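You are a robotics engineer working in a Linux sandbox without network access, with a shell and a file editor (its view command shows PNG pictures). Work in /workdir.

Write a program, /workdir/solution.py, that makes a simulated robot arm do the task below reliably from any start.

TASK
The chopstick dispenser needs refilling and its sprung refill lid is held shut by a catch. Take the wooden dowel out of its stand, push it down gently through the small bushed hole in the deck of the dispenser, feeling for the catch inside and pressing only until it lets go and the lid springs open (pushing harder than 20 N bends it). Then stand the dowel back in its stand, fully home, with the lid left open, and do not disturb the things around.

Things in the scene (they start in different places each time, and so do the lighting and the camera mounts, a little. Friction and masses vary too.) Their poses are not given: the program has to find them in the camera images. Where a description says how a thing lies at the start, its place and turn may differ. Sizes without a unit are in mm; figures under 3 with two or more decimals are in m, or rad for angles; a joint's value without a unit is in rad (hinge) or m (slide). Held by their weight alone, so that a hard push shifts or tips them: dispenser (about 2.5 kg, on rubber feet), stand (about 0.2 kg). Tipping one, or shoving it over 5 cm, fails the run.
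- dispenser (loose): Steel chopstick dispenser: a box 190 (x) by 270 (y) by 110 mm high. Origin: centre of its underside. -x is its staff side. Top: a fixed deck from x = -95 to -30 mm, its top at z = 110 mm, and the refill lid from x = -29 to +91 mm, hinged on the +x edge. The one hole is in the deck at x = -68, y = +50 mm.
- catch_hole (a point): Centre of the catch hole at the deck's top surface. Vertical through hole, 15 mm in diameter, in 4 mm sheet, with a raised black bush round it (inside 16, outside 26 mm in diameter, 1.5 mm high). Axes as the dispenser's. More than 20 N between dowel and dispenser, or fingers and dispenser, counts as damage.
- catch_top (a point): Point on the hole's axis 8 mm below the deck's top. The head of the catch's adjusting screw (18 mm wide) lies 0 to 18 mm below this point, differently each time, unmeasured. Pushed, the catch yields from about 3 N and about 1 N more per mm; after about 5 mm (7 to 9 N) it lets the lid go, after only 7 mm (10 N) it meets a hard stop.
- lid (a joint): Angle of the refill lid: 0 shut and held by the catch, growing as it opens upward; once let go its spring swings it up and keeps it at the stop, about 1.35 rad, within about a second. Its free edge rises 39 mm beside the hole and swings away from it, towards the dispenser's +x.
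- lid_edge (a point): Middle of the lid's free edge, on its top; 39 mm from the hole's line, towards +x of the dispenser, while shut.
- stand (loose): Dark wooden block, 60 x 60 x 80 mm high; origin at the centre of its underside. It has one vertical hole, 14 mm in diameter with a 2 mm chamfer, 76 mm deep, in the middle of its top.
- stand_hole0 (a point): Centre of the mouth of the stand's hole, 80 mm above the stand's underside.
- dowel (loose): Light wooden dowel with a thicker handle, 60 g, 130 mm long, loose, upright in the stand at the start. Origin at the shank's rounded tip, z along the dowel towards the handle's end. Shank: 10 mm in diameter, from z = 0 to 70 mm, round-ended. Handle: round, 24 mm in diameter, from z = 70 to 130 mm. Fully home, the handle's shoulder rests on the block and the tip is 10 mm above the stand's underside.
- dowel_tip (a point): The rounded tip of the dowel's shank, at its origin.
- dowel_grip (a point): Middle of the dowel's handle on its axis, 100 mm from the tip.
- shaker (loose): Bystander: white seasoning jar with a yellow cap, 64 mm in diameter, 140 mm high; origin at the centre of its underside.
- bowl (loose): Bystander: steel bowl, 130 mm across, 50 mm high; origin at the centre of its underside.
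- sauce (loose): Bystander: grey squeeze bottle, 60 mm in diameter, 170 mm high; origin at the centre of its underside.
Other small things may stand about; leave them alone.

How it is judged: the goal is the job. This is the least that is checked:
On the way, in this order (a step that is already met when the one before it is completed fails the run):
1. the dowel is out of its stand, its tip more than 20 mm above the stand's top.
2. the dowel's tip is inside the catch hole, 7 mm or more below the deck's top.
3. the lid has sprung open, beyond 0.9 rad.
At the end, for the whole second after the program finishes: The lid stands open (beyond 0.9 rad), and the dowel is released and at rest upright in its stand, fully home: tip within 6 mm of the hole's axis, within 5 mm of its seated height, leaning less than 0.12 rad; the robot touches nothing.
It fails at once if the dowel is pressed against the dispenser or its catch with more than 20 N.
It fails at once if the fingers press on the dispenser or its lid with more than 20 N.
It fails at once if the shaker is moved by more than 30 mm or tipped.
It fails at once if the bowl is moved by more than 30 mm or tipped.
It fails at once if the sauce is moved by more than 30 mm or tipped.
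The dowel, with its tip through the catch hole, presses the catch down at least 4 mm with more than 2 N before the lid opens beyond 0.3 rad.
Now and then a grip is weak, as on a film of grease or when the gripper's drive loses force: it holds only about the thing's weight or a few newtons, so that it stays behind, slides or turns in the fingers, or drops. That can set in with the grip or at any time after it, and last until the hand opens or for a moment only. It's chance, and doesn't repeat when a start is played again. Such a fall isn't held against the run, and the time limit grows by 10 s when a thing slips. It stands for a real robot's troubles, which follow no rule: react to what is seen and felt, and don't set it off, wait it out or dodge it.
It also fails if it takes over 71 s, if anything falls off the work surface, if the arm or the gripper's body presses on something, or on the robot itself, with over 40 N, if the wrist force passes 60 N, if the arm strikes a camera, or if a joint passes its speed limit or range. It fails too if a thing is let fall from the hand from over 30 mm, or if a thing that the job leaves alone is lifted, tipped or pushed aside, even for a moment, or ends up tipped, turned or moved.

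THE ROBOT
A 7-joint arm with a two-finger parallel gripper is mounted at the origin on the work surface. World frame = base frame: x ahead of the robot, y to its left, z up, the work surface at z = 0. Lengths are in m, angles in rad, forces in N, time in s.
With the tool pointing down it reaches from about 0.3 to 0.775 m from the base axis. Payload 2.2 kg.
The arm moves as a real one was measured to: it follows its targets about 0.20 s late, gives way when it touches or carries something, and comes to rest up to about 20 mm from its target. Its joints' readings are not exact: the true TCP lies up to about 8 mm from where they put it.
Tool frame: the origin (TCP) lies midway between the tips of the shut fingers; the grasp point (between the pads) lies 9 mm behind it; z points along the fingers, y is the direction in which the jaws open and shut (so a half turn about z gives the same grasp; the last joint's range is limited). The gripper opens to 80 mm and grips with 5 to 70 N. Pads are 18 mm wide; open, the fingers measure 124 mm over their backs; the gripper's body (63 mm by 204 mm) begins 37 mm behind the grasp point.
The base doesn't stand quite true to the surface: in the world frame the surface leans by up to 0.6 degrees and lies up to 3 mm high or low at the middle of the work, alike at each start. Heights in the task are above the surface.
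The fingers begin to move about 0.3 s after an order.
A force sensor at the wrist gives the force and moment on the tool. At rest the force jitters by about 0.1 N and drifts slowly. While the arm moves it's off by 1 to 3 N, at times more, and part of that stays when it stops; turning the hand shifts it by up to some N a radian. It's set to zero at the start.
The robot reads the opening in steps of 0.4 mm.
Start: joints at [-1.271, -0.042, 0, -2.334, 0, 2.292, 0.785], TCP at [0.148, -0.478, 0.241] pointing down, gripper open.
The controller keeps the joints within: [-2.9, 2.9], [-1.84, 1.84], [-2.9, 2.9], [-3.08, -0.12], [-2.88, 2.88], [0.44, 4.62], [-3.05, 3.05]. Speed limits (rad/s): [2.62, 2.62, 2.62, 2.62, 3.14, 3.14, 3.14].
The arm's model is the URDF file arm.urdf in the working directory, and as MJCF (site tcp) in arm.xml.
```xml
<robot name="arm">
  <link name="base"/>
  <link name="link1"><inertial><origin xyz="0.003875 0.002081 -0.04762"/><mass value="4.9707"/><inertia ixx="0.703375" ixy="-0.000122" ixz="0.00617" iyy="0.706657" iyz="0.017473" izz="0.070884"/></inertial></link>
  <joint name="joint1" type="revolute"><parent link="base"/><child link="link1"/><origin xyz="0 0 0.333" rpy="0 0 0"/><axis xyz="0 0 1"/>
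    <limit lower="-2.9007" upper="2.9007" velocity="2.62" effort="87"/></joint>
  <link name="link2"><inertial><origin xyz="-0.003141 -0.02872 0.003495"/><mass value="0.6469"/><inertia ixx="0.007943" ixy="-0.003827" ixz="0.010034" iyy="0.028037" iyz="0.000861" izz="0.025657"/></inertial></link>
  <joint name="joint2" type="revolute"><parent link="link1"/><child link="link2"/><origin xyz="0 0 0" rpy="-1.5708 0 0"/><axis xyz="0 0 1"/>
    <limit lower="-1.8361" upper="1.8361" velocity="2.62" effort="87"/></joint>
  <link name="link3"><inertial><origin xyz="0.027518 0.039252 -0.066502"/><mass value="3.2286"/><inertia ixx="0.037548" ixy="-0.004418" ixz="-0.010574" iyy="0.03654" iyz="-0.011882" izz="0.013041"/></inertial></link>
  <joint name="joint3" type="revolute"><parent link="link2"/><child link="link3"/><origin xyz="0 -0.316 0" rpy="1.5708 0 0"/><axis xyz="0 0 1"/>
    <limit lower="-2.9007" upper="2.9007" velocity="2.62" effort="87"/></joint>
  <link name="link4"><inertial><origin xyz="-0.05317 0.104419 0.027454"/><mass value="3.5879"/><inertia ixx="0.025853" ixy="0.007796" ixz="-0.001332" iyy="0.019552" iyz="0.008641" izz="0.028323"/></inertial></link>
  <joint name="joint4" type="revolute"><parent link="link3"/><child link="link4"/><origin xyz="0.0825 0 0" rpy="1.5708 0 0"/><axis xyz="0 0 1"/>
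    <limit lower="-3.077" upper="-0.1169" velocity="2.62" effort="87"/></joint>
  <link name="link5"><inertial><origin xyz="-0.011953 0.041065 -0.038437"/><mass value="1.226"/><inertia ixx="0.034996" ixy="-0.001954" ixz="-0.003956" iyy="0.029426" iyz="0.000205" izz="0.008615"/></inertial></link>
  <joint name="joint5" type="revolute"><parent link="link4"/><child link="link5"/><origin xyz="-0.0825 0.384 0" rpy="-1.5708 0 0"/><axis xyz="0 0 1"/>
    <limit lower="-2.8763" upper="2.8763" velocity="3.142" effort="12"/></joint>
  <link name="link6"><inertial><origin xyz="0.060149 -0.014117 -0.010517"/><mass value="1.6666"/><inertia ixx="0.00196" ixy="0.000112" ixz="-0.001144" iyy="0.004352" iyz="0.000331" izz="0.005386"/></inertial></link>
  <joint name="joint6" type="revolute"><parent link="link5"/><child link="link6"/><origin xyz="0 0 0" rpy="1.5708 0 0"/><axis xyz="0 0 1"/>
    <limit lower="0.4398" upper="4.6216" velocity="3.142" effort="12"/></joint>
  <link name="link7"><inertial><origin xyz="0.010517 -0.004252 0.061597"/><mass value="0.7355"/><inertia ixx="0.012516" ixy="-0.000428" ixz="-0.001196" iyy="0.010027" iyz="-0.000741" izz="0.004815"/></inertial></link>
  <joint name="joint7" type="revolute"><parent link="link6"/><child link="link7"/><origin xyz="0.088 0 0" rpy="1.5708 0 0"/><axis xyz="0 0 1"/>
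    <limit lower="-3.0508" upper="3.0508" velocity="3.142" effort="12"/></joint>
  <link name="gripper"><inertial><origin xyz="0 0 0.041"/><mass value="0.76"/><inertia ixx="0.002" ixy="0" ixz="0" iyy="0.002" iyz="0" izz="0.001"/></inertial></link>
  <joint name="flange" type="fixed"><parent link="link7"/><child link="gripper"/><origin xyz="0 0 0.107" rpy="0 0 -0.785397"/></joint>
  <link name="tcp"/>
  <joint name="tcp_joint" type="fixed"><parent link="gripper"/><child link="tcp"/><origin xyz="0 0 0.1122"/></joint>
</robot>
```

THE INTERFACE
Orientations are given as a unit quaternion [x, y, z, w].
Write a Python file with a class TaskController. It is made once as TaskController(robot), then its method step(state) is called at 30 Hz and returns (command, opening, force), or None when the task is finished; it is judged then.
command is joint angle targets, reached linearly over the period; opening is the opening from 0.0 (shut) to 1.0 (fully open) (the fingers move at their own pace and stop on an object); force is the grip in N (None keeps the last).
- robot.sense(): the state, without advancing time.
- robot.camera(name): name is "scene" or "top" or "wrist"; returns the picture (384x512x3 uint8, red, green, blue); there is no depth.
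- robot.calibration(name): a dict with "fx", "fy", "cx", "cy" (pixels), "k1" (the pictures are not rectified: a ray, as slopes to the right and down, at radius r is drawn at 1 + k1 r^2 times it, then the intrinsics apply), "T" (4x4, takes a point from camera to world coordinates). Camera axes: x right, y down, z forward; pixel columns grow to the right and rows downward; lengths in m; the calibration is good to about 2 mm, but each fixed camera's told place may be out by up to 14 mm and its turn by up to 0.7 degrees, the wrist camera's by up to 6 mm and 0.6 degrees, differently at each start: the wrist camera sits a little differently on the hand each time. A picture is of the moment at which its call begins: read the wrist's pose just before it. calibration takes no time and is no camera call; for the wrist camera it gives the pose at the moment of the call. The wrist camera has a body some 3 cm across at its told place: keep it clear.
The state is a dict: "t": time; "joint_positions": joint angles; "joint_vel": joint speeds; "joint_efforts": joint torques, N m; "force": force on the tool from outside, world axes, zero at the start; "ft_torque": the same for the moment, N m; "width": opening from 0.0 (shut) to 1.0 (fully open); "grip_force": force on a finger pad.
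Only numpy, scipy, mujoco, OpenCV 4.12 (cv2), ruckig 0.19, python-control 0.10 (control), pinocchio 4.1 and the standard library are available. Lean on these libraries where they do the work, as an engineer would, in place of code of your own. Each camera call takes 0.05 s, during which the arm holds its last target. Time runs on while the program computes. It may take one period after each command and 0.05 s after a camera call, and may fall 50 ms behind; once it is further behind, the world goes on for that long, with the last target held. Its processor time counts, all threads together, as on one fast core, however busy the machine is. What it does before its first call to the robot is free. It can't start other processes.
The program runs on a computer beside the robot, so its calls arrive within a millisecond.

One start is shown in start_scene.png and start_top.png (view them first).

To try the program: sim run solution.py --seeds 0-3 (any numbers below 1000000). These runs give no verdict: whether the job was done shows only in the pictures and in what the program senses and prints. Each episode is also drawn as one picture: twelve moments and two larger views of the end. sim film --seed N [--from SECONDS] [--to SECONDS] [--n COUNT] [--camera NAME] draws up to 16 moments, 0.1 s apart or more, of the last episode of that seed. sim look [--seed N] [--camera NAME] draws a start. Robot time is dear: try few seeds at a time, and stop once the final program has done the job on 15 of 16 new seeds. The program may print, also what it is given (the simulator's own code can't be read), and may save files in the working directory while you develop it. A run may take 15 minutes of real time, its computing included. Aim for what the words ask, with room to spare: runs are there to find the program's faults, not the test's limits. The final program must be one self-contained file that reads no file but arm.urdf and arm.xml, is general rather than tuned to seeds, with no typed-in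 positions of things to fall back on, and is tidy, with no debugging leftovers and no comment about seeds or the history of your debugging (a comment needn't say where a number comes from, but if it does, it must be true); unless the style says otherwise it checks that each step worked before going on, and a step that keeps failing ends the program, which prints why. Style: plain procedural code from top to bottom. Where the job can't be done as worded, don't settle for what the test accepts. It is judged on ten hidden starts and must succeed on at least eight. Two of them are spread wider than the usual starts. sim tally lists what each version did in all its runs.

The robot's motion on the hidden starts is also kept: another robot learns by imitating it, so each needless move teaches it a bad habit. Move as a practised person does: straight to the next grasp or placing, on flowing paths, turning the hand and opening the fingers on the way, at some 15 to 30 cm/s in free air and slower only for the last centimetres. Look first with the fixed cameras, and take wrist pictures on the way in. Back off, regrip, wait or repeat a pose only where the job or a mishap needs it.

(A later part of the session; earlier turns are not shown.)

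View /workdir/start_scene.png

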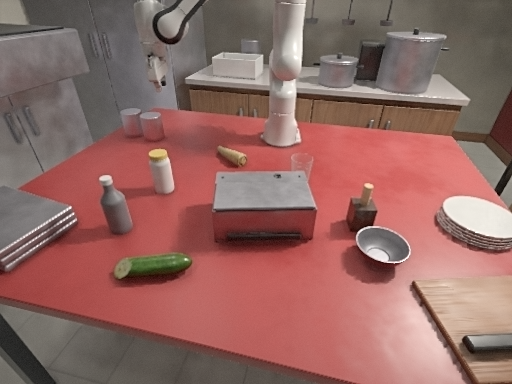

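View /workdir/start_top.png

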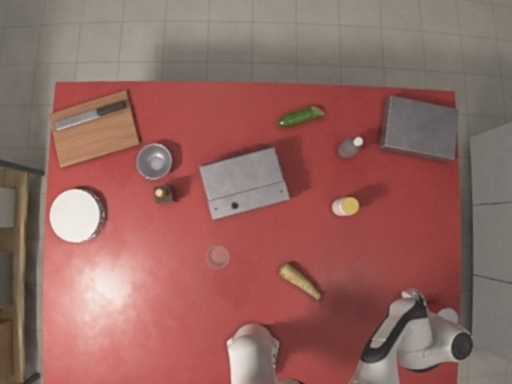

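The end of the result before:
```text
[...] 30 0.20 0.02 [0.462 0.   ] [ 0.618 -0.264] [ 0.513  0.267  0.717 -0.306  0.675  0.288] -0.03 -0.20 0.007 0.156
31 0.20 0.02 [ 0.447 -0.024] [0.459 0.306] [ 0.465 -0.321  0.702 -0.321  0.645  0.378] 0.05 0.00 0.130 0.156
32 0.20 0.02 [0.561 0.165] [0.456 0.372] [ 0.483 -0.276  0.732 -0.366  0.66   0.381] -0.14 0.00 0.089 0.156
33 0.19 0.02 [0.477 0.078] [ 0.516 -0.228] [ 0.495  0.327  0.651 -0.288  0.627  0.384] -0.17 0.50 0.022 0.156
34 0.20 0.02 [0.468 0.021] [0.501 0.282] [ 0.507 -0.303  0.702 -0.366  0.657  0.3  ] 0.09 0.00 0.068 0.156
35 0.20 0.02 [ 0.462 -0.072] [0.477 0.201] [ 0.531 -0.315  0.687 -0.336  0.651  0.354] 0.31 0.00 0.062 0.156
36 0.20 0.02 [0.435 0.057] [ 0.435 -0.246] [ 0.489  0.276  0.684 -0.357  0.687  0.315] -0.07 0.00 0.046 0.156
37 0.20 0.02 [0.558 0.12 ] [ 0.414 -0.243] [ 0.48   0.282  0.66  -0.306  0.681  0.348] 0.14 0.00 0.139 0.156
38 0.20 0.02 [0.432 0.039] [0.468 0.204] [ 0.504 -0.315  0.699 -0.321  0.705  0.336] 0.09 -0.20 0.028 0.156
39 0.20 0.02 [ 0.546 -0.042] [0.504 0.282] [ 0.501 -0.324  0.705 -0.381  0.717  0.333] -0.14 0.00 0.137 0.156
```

```bash
cd /workdir; cat > dev/m.py <<'E'
import pickle,cv2,numpy as np,sys
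sys.path.insert(0,'.');import solution as S
V=[]
for i,xy in ((2,(.732,-.321)),(9,(.732,-.309)),(23,(.681,-.309)),(30,(.717,-.306))):
    d=pickle.load(open(f'data/s{i:03d}.pkl','rb'))
    u,v=S.project(d['scene_cal'],np.r_[xy,.085]).astype(int)
    im=cv2.resize(d['scene'][v-60:v+50,u-35:u+45],None,fx=6,fy=6,interpolation=cv2.INTER_CUBIC)
    for z in (0,.05,.1,.125,.15,.17):
        p=(S.project(d['scene_cal'],np.r_[xy,z])-[u-35,v-60]+.5)*6;cv2.circle(im,tuple(p.astype(int)),3,(0,255,0),-1)
    V.append(im)
cv2.imwrite('pics/m0.png',np.hstack(V)[...,::-1])
E
python3 dev/m.py
```

View /workdir/pics/m0.png

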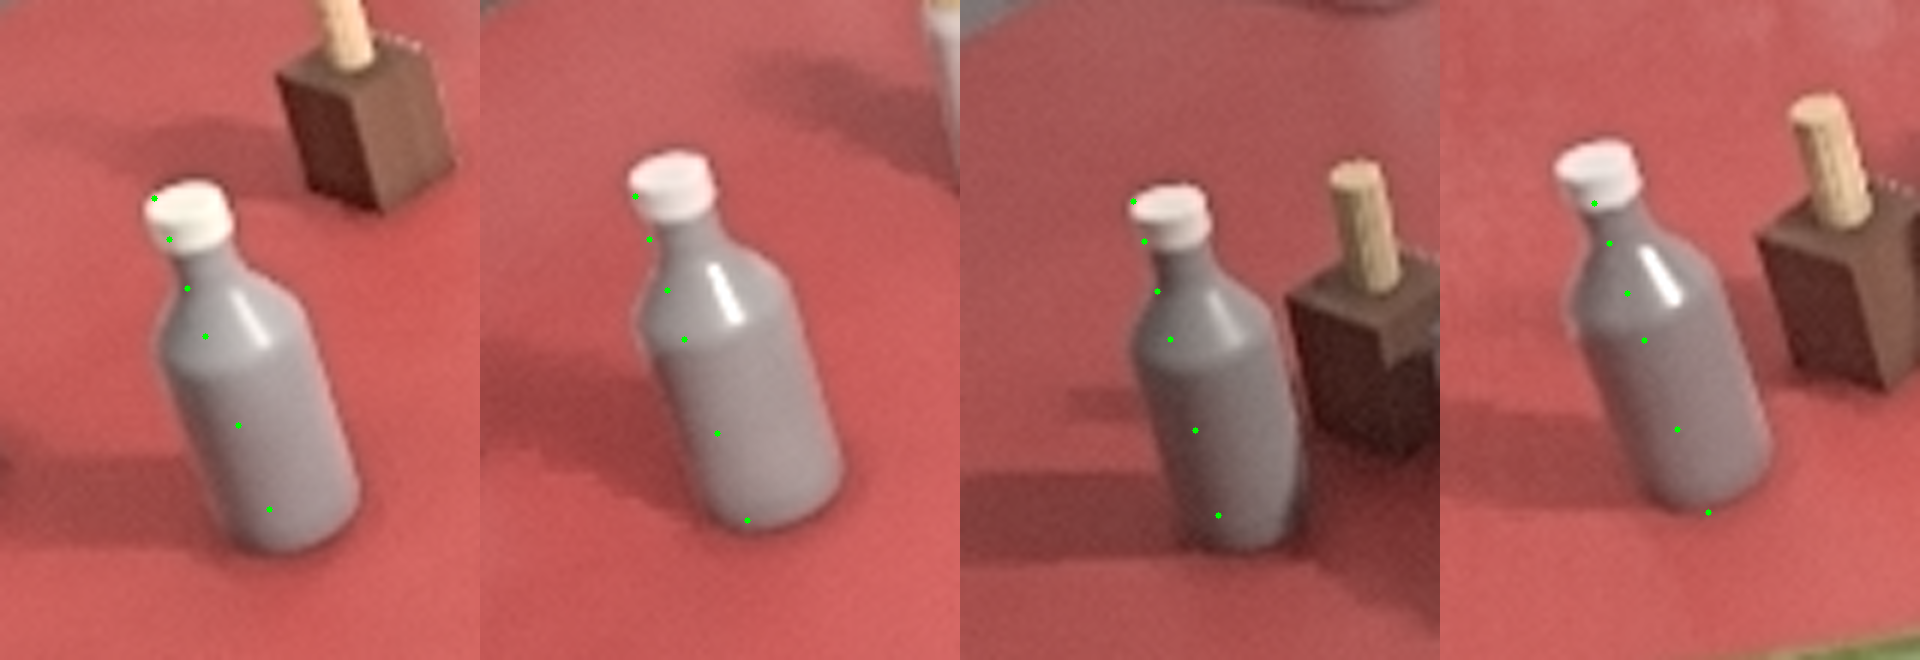

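```bash
cd /workdir; python3 - <<'E'
s=open('solution.py').read()
a=s.index("    columns = [world.bystanders, [[*xy, 0.014");b=s.index("def hand_balls")
s=s[:a]+'''    edge_x, edge_z = HINGE_X - LID_LENGTH * np.cos(LID_STOP), DECK_HEIGHT + LID_LENGTH * np.sin(LID_STOP)
    hook = [edge_x - 0.018, HOLE_ON_BOX[1]]
    lid = on_box(world, np.vstack([grid([edge_x + 0.005, HINGE_X - 0.007], span(0.126, 0.014)), hook]))
    return np.vstack([world.bystanders, [[*xy, 0.014, DECK_HEIGHT] for xy in box], [[*xy, 0.009, edge_z] for xy in lid]])


'''+s[b:]
open('solution.py','w').write(s)
E
python3 dev/t2.py | awk '$(NF-1)<0.03'; sim run dev/rec.py --seeds 23,7
```

```text
7 0.26 0.02 [0.468 0.144] [ 0.501 -0.363] [ 0.42   0.297  0.651 -0.363  0.708  0.315] -0.17 0.20 0.024 0.156
23 0.26 0.02 [0.555 0.009] [ 0.591 -0.276] [ 0.489  0.33   0.681 -0.309  0.702  0.309] -0.30 0.40 0.010 0.156
24 0.26 0.02 [0.456 0.111] [ 0.507 -0.315] [ 0.441  0.303  0.642 -0.324  0.678  0.354] 0.00 0.20 0.029 0.156
30 0.27 0.02 [0.462 0.   ] [ 0.618 -0.264] [ 0.513  0.267  0.717 -0.306  0.675  0.288] -0.03 2.30 0.027 0.156
38 0.25 0.02 [0.432 0.039] [0.468 0.204] [ 0.504 -0.315  0.699 -0.321  0.705  0.336] 0.09 -0.00 0.028 0.156
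seed 23: ran (20.31 s, 0.42 s of it while the program computed)
  peaks (forces smoothed over 0.04 s; joint_speed as a share of its limit): {'wrist_N': 19.07, 'joint_speed': 0.25}
  printed:
    14.4 s: the dowel does not go into the stand
    15.3 s: the dowel does not go into the stand
    16.4 s: the dowel does not go into the stand
    17.2 s: the dowel does not go into the stand
    18.1 s: the dowel does not go into the stand
    18.8 s: the dowel does not go into the stand
    Stopped: too many mishaps.
    /workdir/data/run_1799215364601304801 pick_up@0.3 open_lid@4.2 put_back@10.3 put_back@14.4 put_back@15.3 put_back@16.4 put_back@17.2 put_back@18.1
seed 7: ran (21.28 s, 0.35 s of it while the program computed)
  peaks (forces smoothed over 0.04 s; joint_speed as a share of its limit): {'wrist_N': 19.37, 'joint_speed': 0.24}
  printed:
    15.4 s: the dowel does not go into the stand
    16.2 s: the dowel does not go into the stand
    17.3 s: the dowel does not go into the stand
    18.1 s: the dowel does not go into the stand
    19.0 s: the dowel does not go into the stand
    19.7 s: the dowel does not go into the stand
    Stopped: too many mishaps.
    /workdir/data/run_1799215365245151430 pick_up@0.3 open_lid@3.9 put_back@10.1 put_back@15.4 put_back@16.2 put_back@17.3 put_back@18.1 put_back@19.0
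seed 7 drawn, picture: /workdir/pics/film_45_7.png
seed 23 drawn, picture: /workdir/pics/film_45_23.png
2 run
```

```bash
cd /workdir; python3 dev/show.py -2; python3 dev/show.py -2 1.5 14.5
```

View /workdir/pics/m0.png

View /workdir/pics/m1.png

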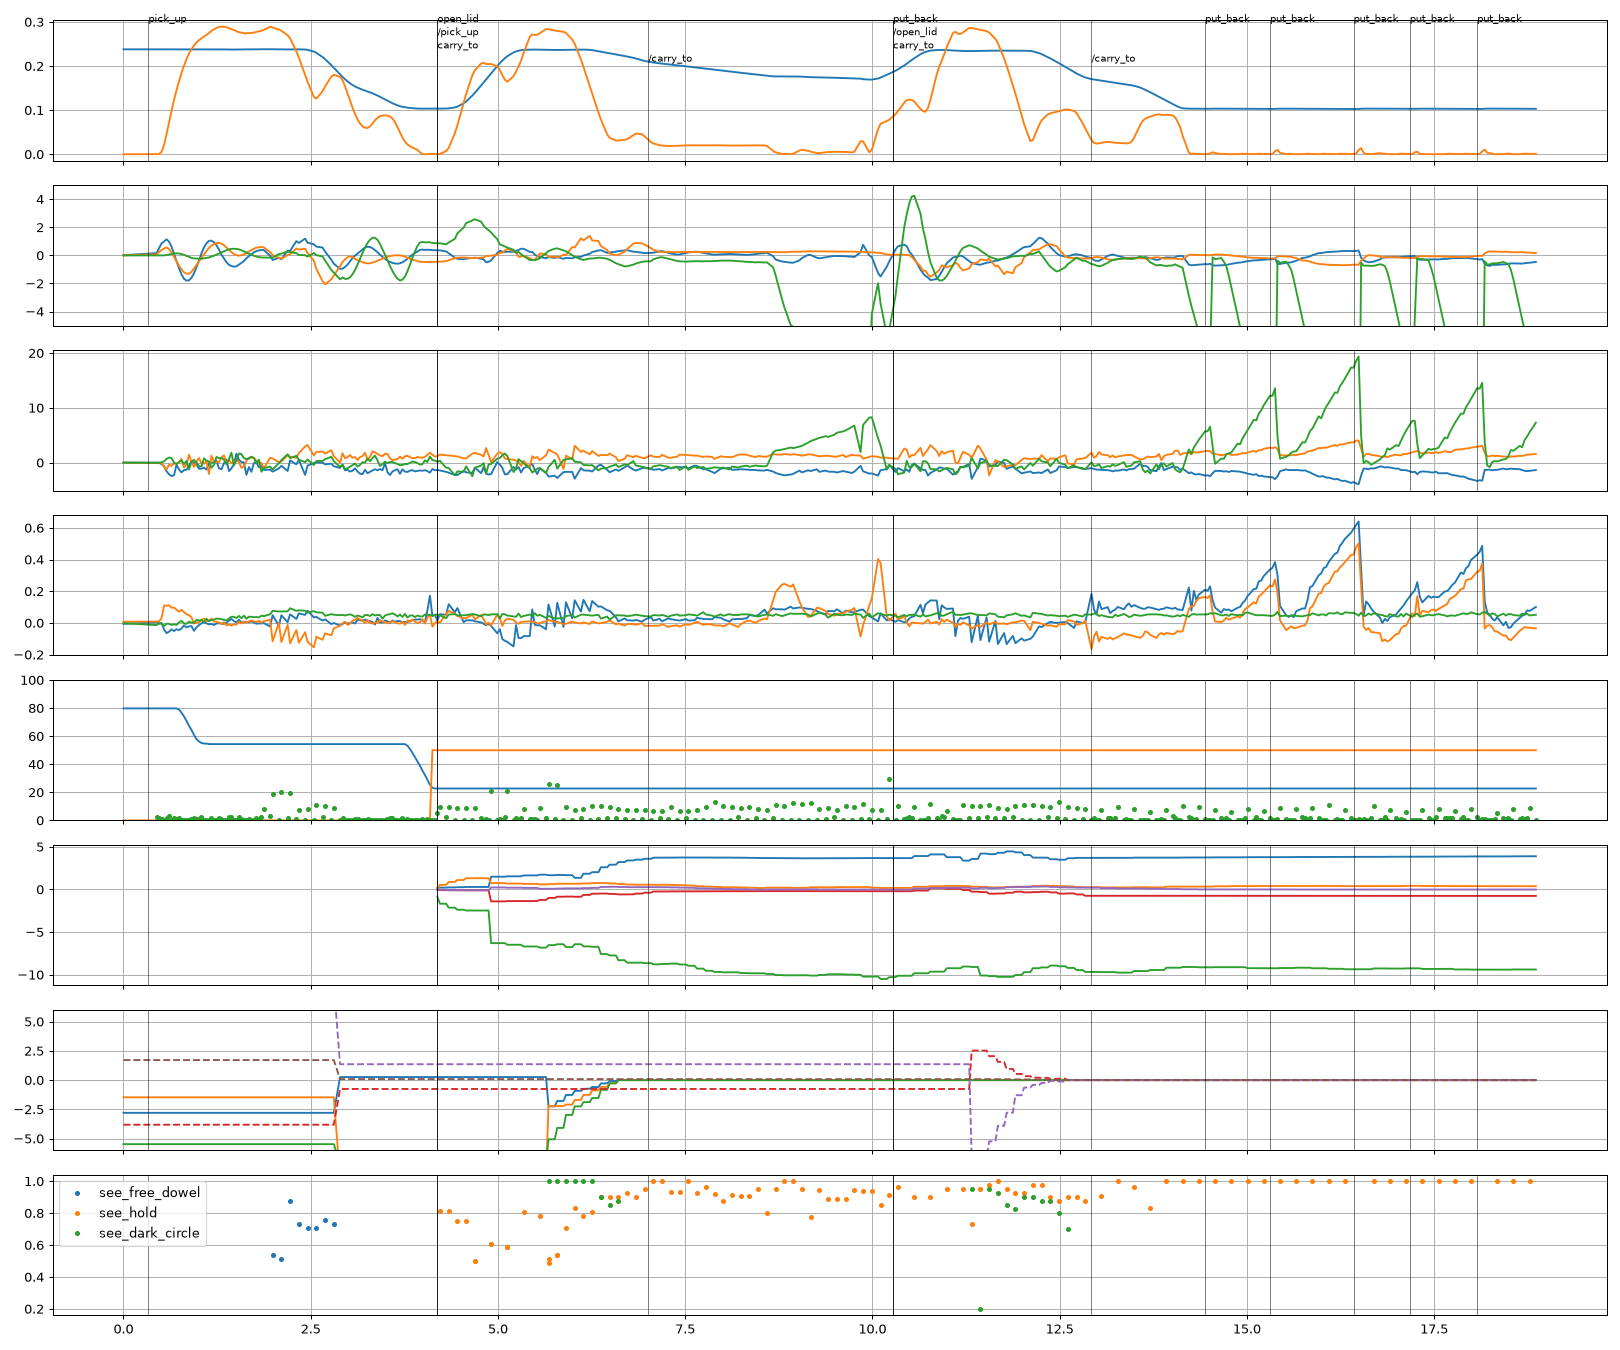

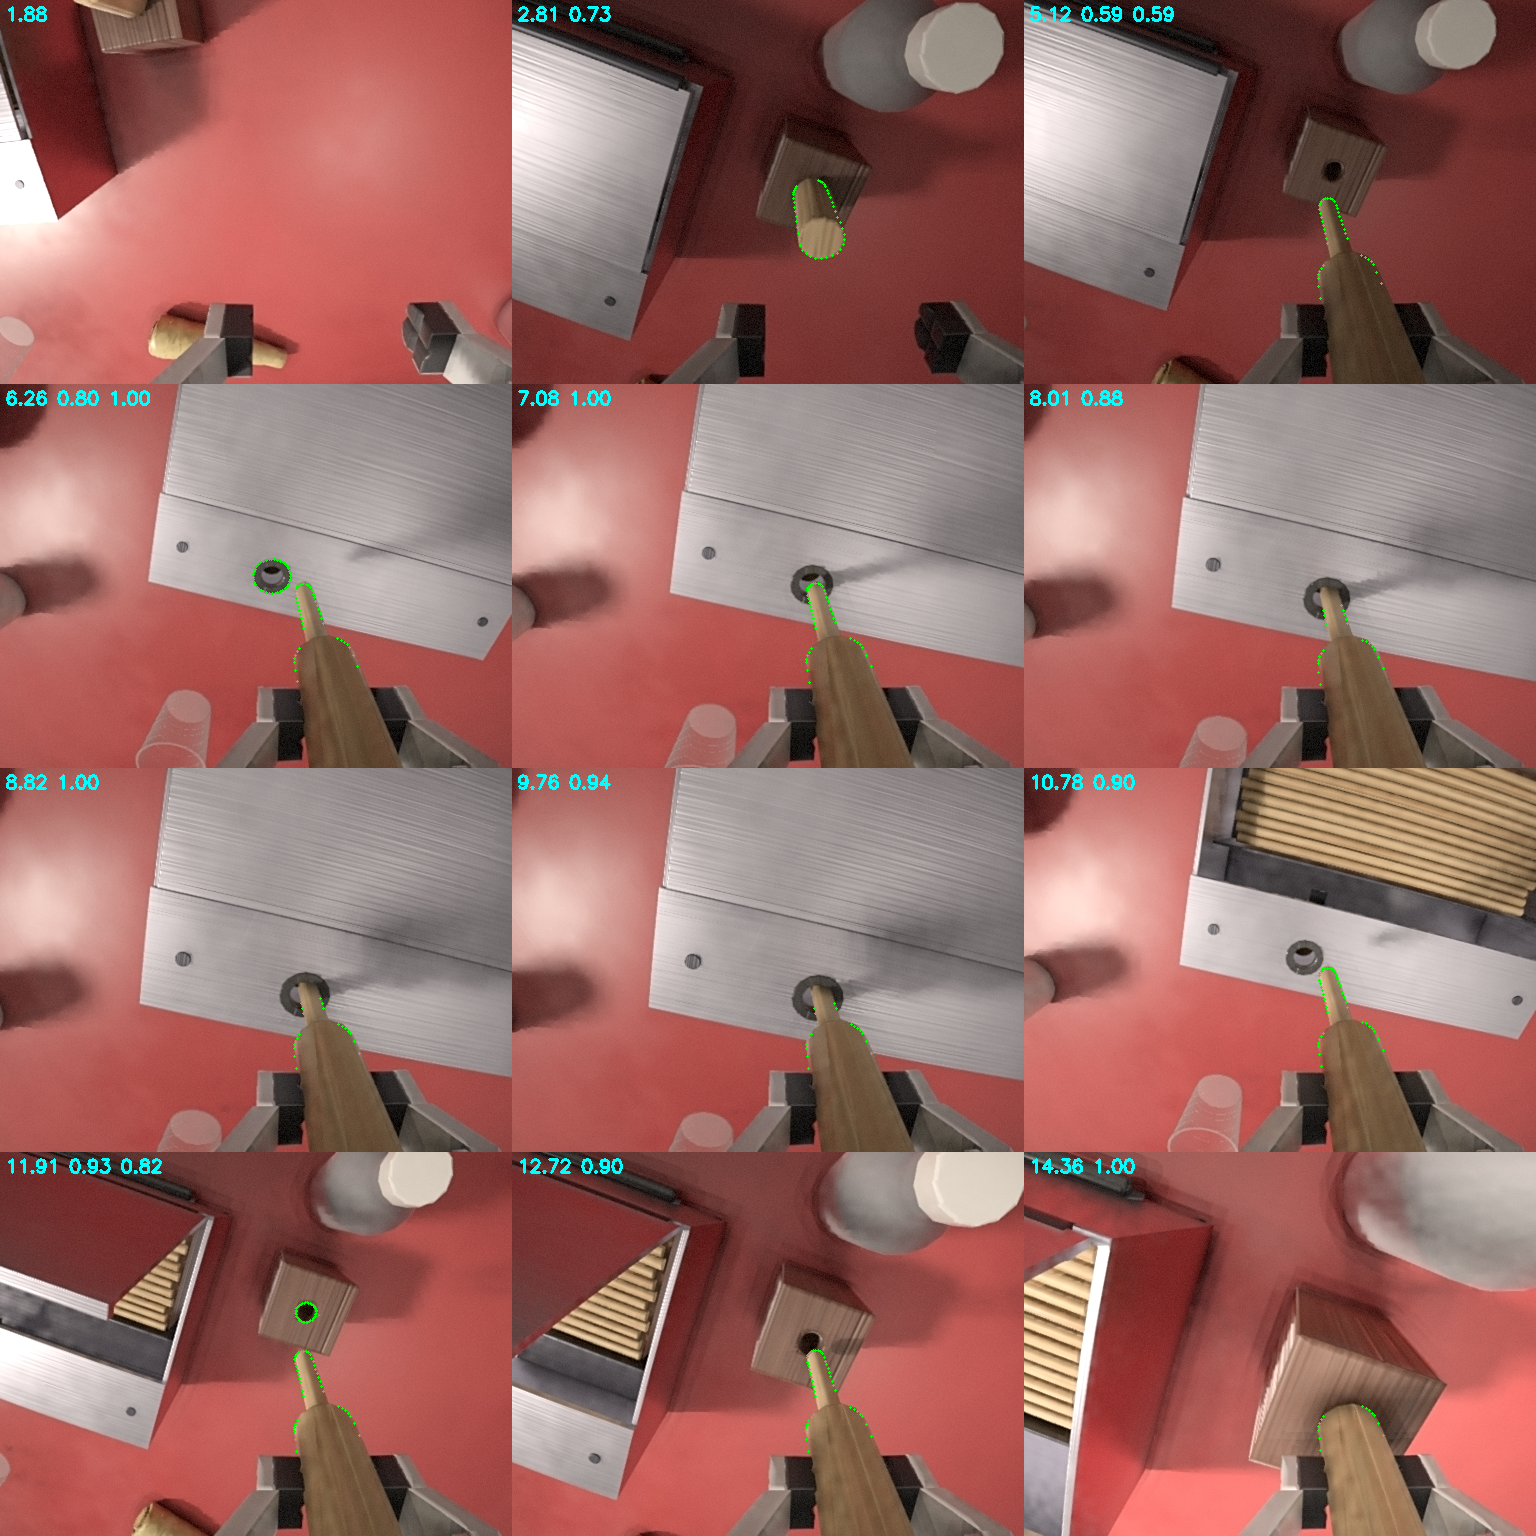

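```bash
cd /workdir; cat > dev/a7.py <<'E'
import sys,glob,pickle;sys.path.insert(0,'dev');from show import *
from types import SimpleNamespace as NS
def mkview(p,mount):
    n,st,c,im=p
    class Rb:
        def sense(s): return st
        def camera(s,n): return im
        def calibration(s,n): return c
    a=NS(robot=Rb(),mount=mount,state=st,pose=S.kinematics(st['joint_positions'])[0]);return S.take_view(a,n)
def tri(rays):
    A=sum(np.eye(3)-np.outer(d,d) for o,d in rays);return np.linalg.solve(A,sum((np.eye(3)-np.outer(d,d))@o for o,d in rays))
def square(v,c):
    u=np.linspace(-.85,.85,12);one=np.ones(12)
    rim=np.concatenate([np.c_[u,one],np.c_[u,-one],np.c_[one,u],np.c_[-one,u]]);nrm=np.repeat([[0,1],[0,-1],[1,0],[-1,0]],12,0)
    def ol(x): return [np.array([S.at_height(S.turned(p,k[3])+k[:2],k[2]) for k in x]) for p in (rim*.03,rim*.03+nrm*.001)]
    L=v.light*(1-2*v.red);L=cv2.GaussianBlur(L,(0,0),.3)
    st=S.search_outline(v,L,ol,np.r_[c,0]+S.grid(S.span(.004,.002),S.span(.004,.002),S.span(.008,.004),np.arange(0,1.57,.04)))
    return S.fit_outline(v,L,ol,st,st,[.01,.01,.01,.1])
if __name__=='__main__':
  for k in sys.argv[1:]:
    R,P=load(k);m=R['mount'];print('RUN',k)
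    ev={}
    for t,n in R['ev']: ev.setdefault(n,t)
    for name,t0,t1 in (('see_free_dowel',0,ev['/pick_up']),('see_dark_circle',ev['open_lid'],ev['/open_lid']),('see_dark_circle',ev['put_back'],99)):
        rays=[]
        for i,n,x,q,px in R['fits']:
            if n==name and t0<P[i][1]['t']<t1 and q>.6:
                v=mkview(P[i],m);o=v.cal['T'][:3,3]
                if n=='see_free_dowel':
                    ol=lambda x:S.dowel_outline(x,np.tile(S.UP,(len(x),1)),o,.07,.13)
                    st=R['world']['mouth']-[0,0,.07];st=S.search_outline(v,v.woodiness,ol,st+S.grid(S.span(.008,.002),S.span(.008,.002),S.span(.008,.002)))
                    x,q=S.fit_outline(v,v.woodiness,ol,st,st,[.03]*3);x=x+[0,0,.07];pt=x+[0,0,.05]
                else: pt=x
                rays.append((o,S.unit(pt-o)));print('  %.2f'%P[i][1]['t'],(x-o)*1e3,x*1e3,'%.2f'%q, *([] if t0==ev['open_lid'] else ['sq',square(v,R['world']['mouth'])[0][:3]*1e3]))
        print(name,'tri',(tri(rays)-[0,0,.05*(t0==0)])*1e3)
    for p in P:
        if ev['open_lid']<p[1]['t']<ev['open_lid']+.15:
            v=mkview(p,m);x,q=square(v,R['world']['mouth']);print('seated',x*1e3,q,'hold',S.hold_of(v.pose,S.dowel_at(x[:3]-[0,0,.07],S.UP,''))*1e3,((x[:3]-v.pose[:3,3])@v.pose[:3,:3])*1e3)
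    for p in P[::6]:
        if ev['open_lid']+.9<p[1]['t']<ev['open_lid']+3:
            v=mkview(p,m);v.cal['T']=m
            ol=lambda x:S.dowel_outline(*S.held_dowel(x),m[:3,3],0,.09)
            pr=np.array([0,0,.1,0,0])
            for sp in ([.01,.01,.01,.1,.1],[.01,.01,.01,.001,.1],[.01,.0003,.01,.004,.004]):
                x,q=S.fit_outline(v,v.woodiness,ol,pr,pr,sp);print('   held',x*1e3,S.held_dowel(x)[0]*1e3,'%.2f'%q,end='')
            print()
E
python3 dev/a7.py -2 -1
```

```text
RUN -2
  2.23 [ -16.6    5.3 -244.5] [ 596.9 -281.6   79.5] 0.88 sq [ 596.6 -283.1   74.7]
  2.34 [ -42.3  -14.2 -248.5] [ 595.3 -282.8   75.7] 0.71 sq [ 596.1 -284.    75.4]
  2.46 [ -61.9  -28.3 -246.9] [ 594.6 -283.7   76.3] 0.73 sq [ 594.8 -283.    68.9]
  2.58 [ -72.6  -33.8 -234. ] [ 597.1 -283.1   82.3] 0.68 sq [ 597.8 -282.4   85.1]
  2.69 [ -80.3  -35.3 -222.3] [ 595.4 -283.2   79.6] 0.68 sq [ 595.1 -282.1   73.3]
  2.81 [ -84.8  -34.4 -206.8] [ 592.1 -283.3   75.6] 0.73 sq [ 595.4 -281.4   73.3]
see_free_dowel tri [ 597.4 -282.1   84.6]
  5.67 [-101.9  128.9 -211.1] [555.6   8.3 111.9] 1.00
  5.79 [ -98.3   97.3 -209.3] [556.3   8.2 113.5] 1.00
  5.91 [ -94.9   66.4 -208.3] [556.9   8.5 114.7] 1.00
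  6.03 [ -91.7   37.3 -208.2] [557.1   9.  115.2] 1.00
  6.14 [ -88.6   12.5 -208.3] [557.2   9.5 115.3] 1.00
  6.26 [ -85.7   -5.4 -206.7] [557.3   9.8 115.7] 1.00
  6.38 [ -82.7  -16.  -202.2] [557.7  10.1 116.6] 0.90
  6.49 [ -80.9  -20.  -198.1] [557.8  10.4 117.1] 0.85
  6.61 [ -80.3  -20.3 -194.5] [557.9  10.6 117.2] 0.88
see_dark_circle tri [554.8   9.8 110. ]
  11.32 [ -55.5 -184.7 -242. ] [ 597.3 -291.    78.4] 0.95 sq [ 599.6 -287.7   81.9]
  11.56 [ -61.9 -119.1 -242.8] [ 596.5 -288.5   78.4] 0.95 sq [ 597.5 -287.4   79.2]
  11.68 [ -65.3  -88.  -243. ] [ 596.  -287.3   78.4] 0.93 sq [ 597.6 -281.    74. ]
  11.79 [ -68.2  -61.3 -242.9] [ 595.4 -286.3   78.4] 0.85 sq [ 597.2 -282.4   76.6]
  11.91 [ -70.   -40.5 -242.8] [ 595.1 -284.5   78.3] 0.82 sq [ 595.9 -282.8   73.1]
  12.03 [ -71.1  -28.9 -242.7] [ 595.  -284.4   78.3] 0.90 sq [ 595.5 -282.7   71.5]
  12.14 [ -72.3  -25.4 -241.4] [ 594.9 -284.5   78.3] 0.90 sq [ 594.7 -283.1   68.6]
  12.26 [ -73.3  -26.9 -235. ] [ 595.  -284.4   78.3] 0.88 sq [ 594.9 -282.7   70.6]
  12.38 [ -75.   -29.7 -225.3] [ 594.9 -284.2   78.3] 0.88 sq [ 595.9 -281.8   73.8]
  12.49 [ -76.   -31.6 -214.5] [ 595.  -284.4   78.3] 0.80 sq [ 598.2 -281.9   85.9]
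  12.61 [ -76.3  -32.2 -202.9] [ 594.7 -284.2   78.3] 0.70 sq [ 598.3 -281.6   85.9]
see_dark_circle tri [ 598.9 -282.9   89.7]
seated [ 599.1 -280.9   86.9 1343. ] 0.6041666666666666 hold [ 5.4  0.  95.6 -1.2  0. ] [ 5.4 -1.  16.6]
   held [  1.5   0.8  98.6 -24.7   3.8] [ 3.9  0.4 89.6] 0.74   held [ 5.1  0.3 94.9 -0.1  4.4] [ 5.2 -0.1 85.9] 0.72   held [ 5.6 -0.  93.6 -1.1  2.2] [ 5.7 -0.2 84.6] 0.74
   held [ 4.3  0.6 95.8  4.7  5.9] [ 3.8 -0.  86.8] 0.84   held [ 3.7  0.7 96.5  0.1  6.7] [ 3.6  0.1 87.5] 0.84   held [ 5.2  0.1 93.8  2.   2.2] [ 5.1 -0.1 84.8] 0.74
   held [ 3.2  0.9 97.4 -4.3  8.1] [ 3.7  0.1 88.4] 0.91   held [ 3.6  0.8 97.  -0.   8.9] [ 3.6 -0.  88. ] 0.93   held [ 5.2  0.1 93.8  0.2  2.2] [ 5.2 -0.2 84.8] 0.91
RUN -1
  1.62 [  31.3   39.2 -241.4] [ 495.7 -374.8   86. ] 0.90 sq [ 496.8 -374.8   64.1]
  1.73 [   1.3   21.5 -248.4] [ 496.9 -373.4   79.1] 0.68 sq [ 496.7 -377.    68.7]
  1.85 [ -28.5    2.4 -247.6] [ 496.4 -374.6   79.9] 0.85 sq [ 495.3 -378.8   68.8]
  1.97 [ -54.1  -12.2 -248.8] [ 495.7 -375.9   78.7] 0.76 sq [ 500.  -375.1   90. ]
  2.08 [ -71.9  -20.1 -245.2] [ 496.  -375.9   80.9] 0.73 sq [ 495.8 -376.2   89.1]
  2.20 [ -82.8  -24.2 -238.7] [ 495.6 -376.    80.7] 0.76 sq [ 497.2 -376.    90.4]
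  2.32 [ -85.7  -24.3 -226.6] [ 495.6 -375.5   81. ] 0.73 sq [ 494.1 -380.9   75. ]
  2.43 [ -83.6  -23.6 -211.7] [ 496.4 -374.9   82.1] 0.66 sq [ 495.3 -380.2   76.9]
  2.55 [ -80.5  -22.9 -195.2] [ 497.7 -373.9   83.9] 0.66 sq [ 497.8 -374.4   87. ]
see_free_dowel tri [ 496.8 -374.8   83.2]
  6.22 [ -81.1  112.6 -217.1] [473.2 140.5 113.6] 1.00
  6.33 [ -78.9   80.8 -216.4] [473.6 141.3 114.3] 1.00
  6.45 [ -76.8   49.9 -215.9] [474.2 142.  114.9] 1.00
  6.57 [ -77.    21.9 -216.2] [474.3 142.6 114.8] 1.00
  6.68 [ -77.1   -0.5 -215.1] [474.5 143.  115. ] 1.00
  6.80 [ -76.8  -15.5 -210.9] [474.9 143.3 115.8] 1.00
  6.92 [ -77.2  -23.  -206.6] [475.  143.5 116.2] 0.93
  7.03 [ -77.9  -24.8 -202.3] [475.  143.8 116.3] 0.85
  7.15 [ -78.6  -24.9 -197.7] [475.  144.  116.4] 0.85
see_dark_circle tri [472.2 143.  109.4]
  12.03 [ -70.3 -173.3 -243.6] [ 497.6 -381.6   81.8] 0.85 sq [ 500.2 -378.7   85.4]
  12.15 [ -71.6 -139.6 -243.7] [ 497.2 -380.6   81.8] 0.88 sq [ 496.7 -385.9   74.8]
  12.27 [ -73.8 -106.  -243.6] [ 496.2 -379.3   81.8] 0.82 sq [ 495.6 -367.8   83.7]
  12.38 [ -75.7  -75.2 -243.5] [ 495.5 -378.3   81.8] 0.72 sq [ 501.7 -372.1   97.5]
  12.50 [ -76.6  -50.3 -243.5] [ 495.3 -377.9   81.8] 0.78 sq [ 494.4 -381.6   72.8]
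  12.62 [ -77.1  -32.6 -243.7] [ 495.  -377.3   81.8] 0.65 sq [ 494.1 -380.4   73. ]
  12.73 [ -77.2  -23.2 -242.4] [ 495.  -376.8   81.8] 0.90 sq [ 496.9 -376.4   91.2]
  12.85 [ -77.6  -21.1 -236.4] [ 495.  -376.3   81.8] 0.75 sq [ 496.6 -376.3   89.6]
  12.97 [ -78.1  -22.9 -227.9] [ 494.9 -376.7   81.8] 0.80 sq [ 492.8 -380.5   69.6]
  13.08 [ -77.6  -23.7 -218.5] [ 495.3 -376.1   81.8] 0.75 sq [ 492.8 -380.2   70. ]
  13.20 [ -76.7  -22.8 -208.6] [ 495.9 -374.8   81.8] 0.68 sq [ 493.1 -379.8   71.1]
  13.32 [ -77.1  -23.5 -198.9] [ 495.6 -374.9   81.8] 0.72 sq [ 493.  -379.5   71.2]
see_dark_circle tri [ 498.9 -375.2   91.6]
seated [ 499.3 -371.6   85.8  251.7] 0.6875 hold [  3.2   0.  100.8  -0.8   0. ] [ 3.2 -2.7 21.8]
   held [  3.4  -0.6  95.8  -7.9 -15.2] [ 4.1  0.8 86.8] 0.95   held [  4.1  -0.8  95.4  -0.1 -17.7] [ 4.1  0.9 86.4] 0.98   held [ 2.7 -0.  98.1 -2.5 -6.9] [ 2.9  0.7 89.1] 0.91
   held [  4.1  -0.4  96.7  11.5 -14.5] [ 3.   1.  87.7] 0.81   held [  3.4  -0.3  97.3   0.  -13.7] [ 3.4  1.  88.3] 0.81   held [ 2.6  0.2 98.2  0.9 -5.6] [ 2.5  0.7 89.2] 0.81
   held [  3.6  -0.2  97.4  11.2 -11.5] [ 2.6  0.9 88.4] 0.86   held [ 2.4  0.2 98.7  0.1 -7.2] [ 2.4  0.9 89.7] 0.88   held [ 2.7  0.2 98.2  1.4 -4.5] [ 2.6  0.7 89.2] 0.88
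```

```bash
cd /workdir; cat > dev/a8.py <<'E'
import sys;sys.path.insert(0,'dev');from a7 import *
V=[]
for k,held in (('-2',[3.7,.5,96.5,0,6]),('-1',[2.7,0,98.5,0,-6])):
    R,P=load(k);m=R['mount'];ev={}
    for t,n in R['ev']: ev.setdefault(n,t)
    pose=[l['pose'] for l in R['log'] if l['t']>=ev['open_lid']][0]
    tip,ax=S.held_dowel(np.array(held)/1e3);tip=S.moved(pose,tip);print(tip*1e3)
    idx=[i for i,n,x,q,px in R['fits'] if n=='see_free_dowel' and P[i][1]['t']<ev['open_lid']]
    for i in idx[-5::2]:
        v=mkview(P[i],m);o=v.cal['T'][:3,3];px=S.project(v.cal,S.dowel_outline(tip[None],S.UP[None],o,.07,.13)[0][0])
        c=px.mean(0).astype(int)-55
        for im in (P[i][3],np.repeat((v.woodiness*1.5).clip(0,255).astype(np.uint8)[...,None],3,2)):
            z=cv2.resize(im[c[1]:c[1]+110,c[0]+15:c[0]+95],None,fx=4,fy=4,interpolation=cv2.INTER_CUBIC)
            for p in px: cv2.circle(z,tuple(((p-c-[15,0]+.5)*4).astype(int)),1,(0,255,0),-1)
            V.append(z)
cv2.imwrite('pics/m1.png',np.vstack([np.hstack(V[:6]),np.hstack(V[6:])])[...,::-1])
E
python3 dev/a8.py
```

View /workdir/pics/m1.png

```text
[ 597.4 -281.9   16. ]
[ 498.8 -374.8   18.1]
```

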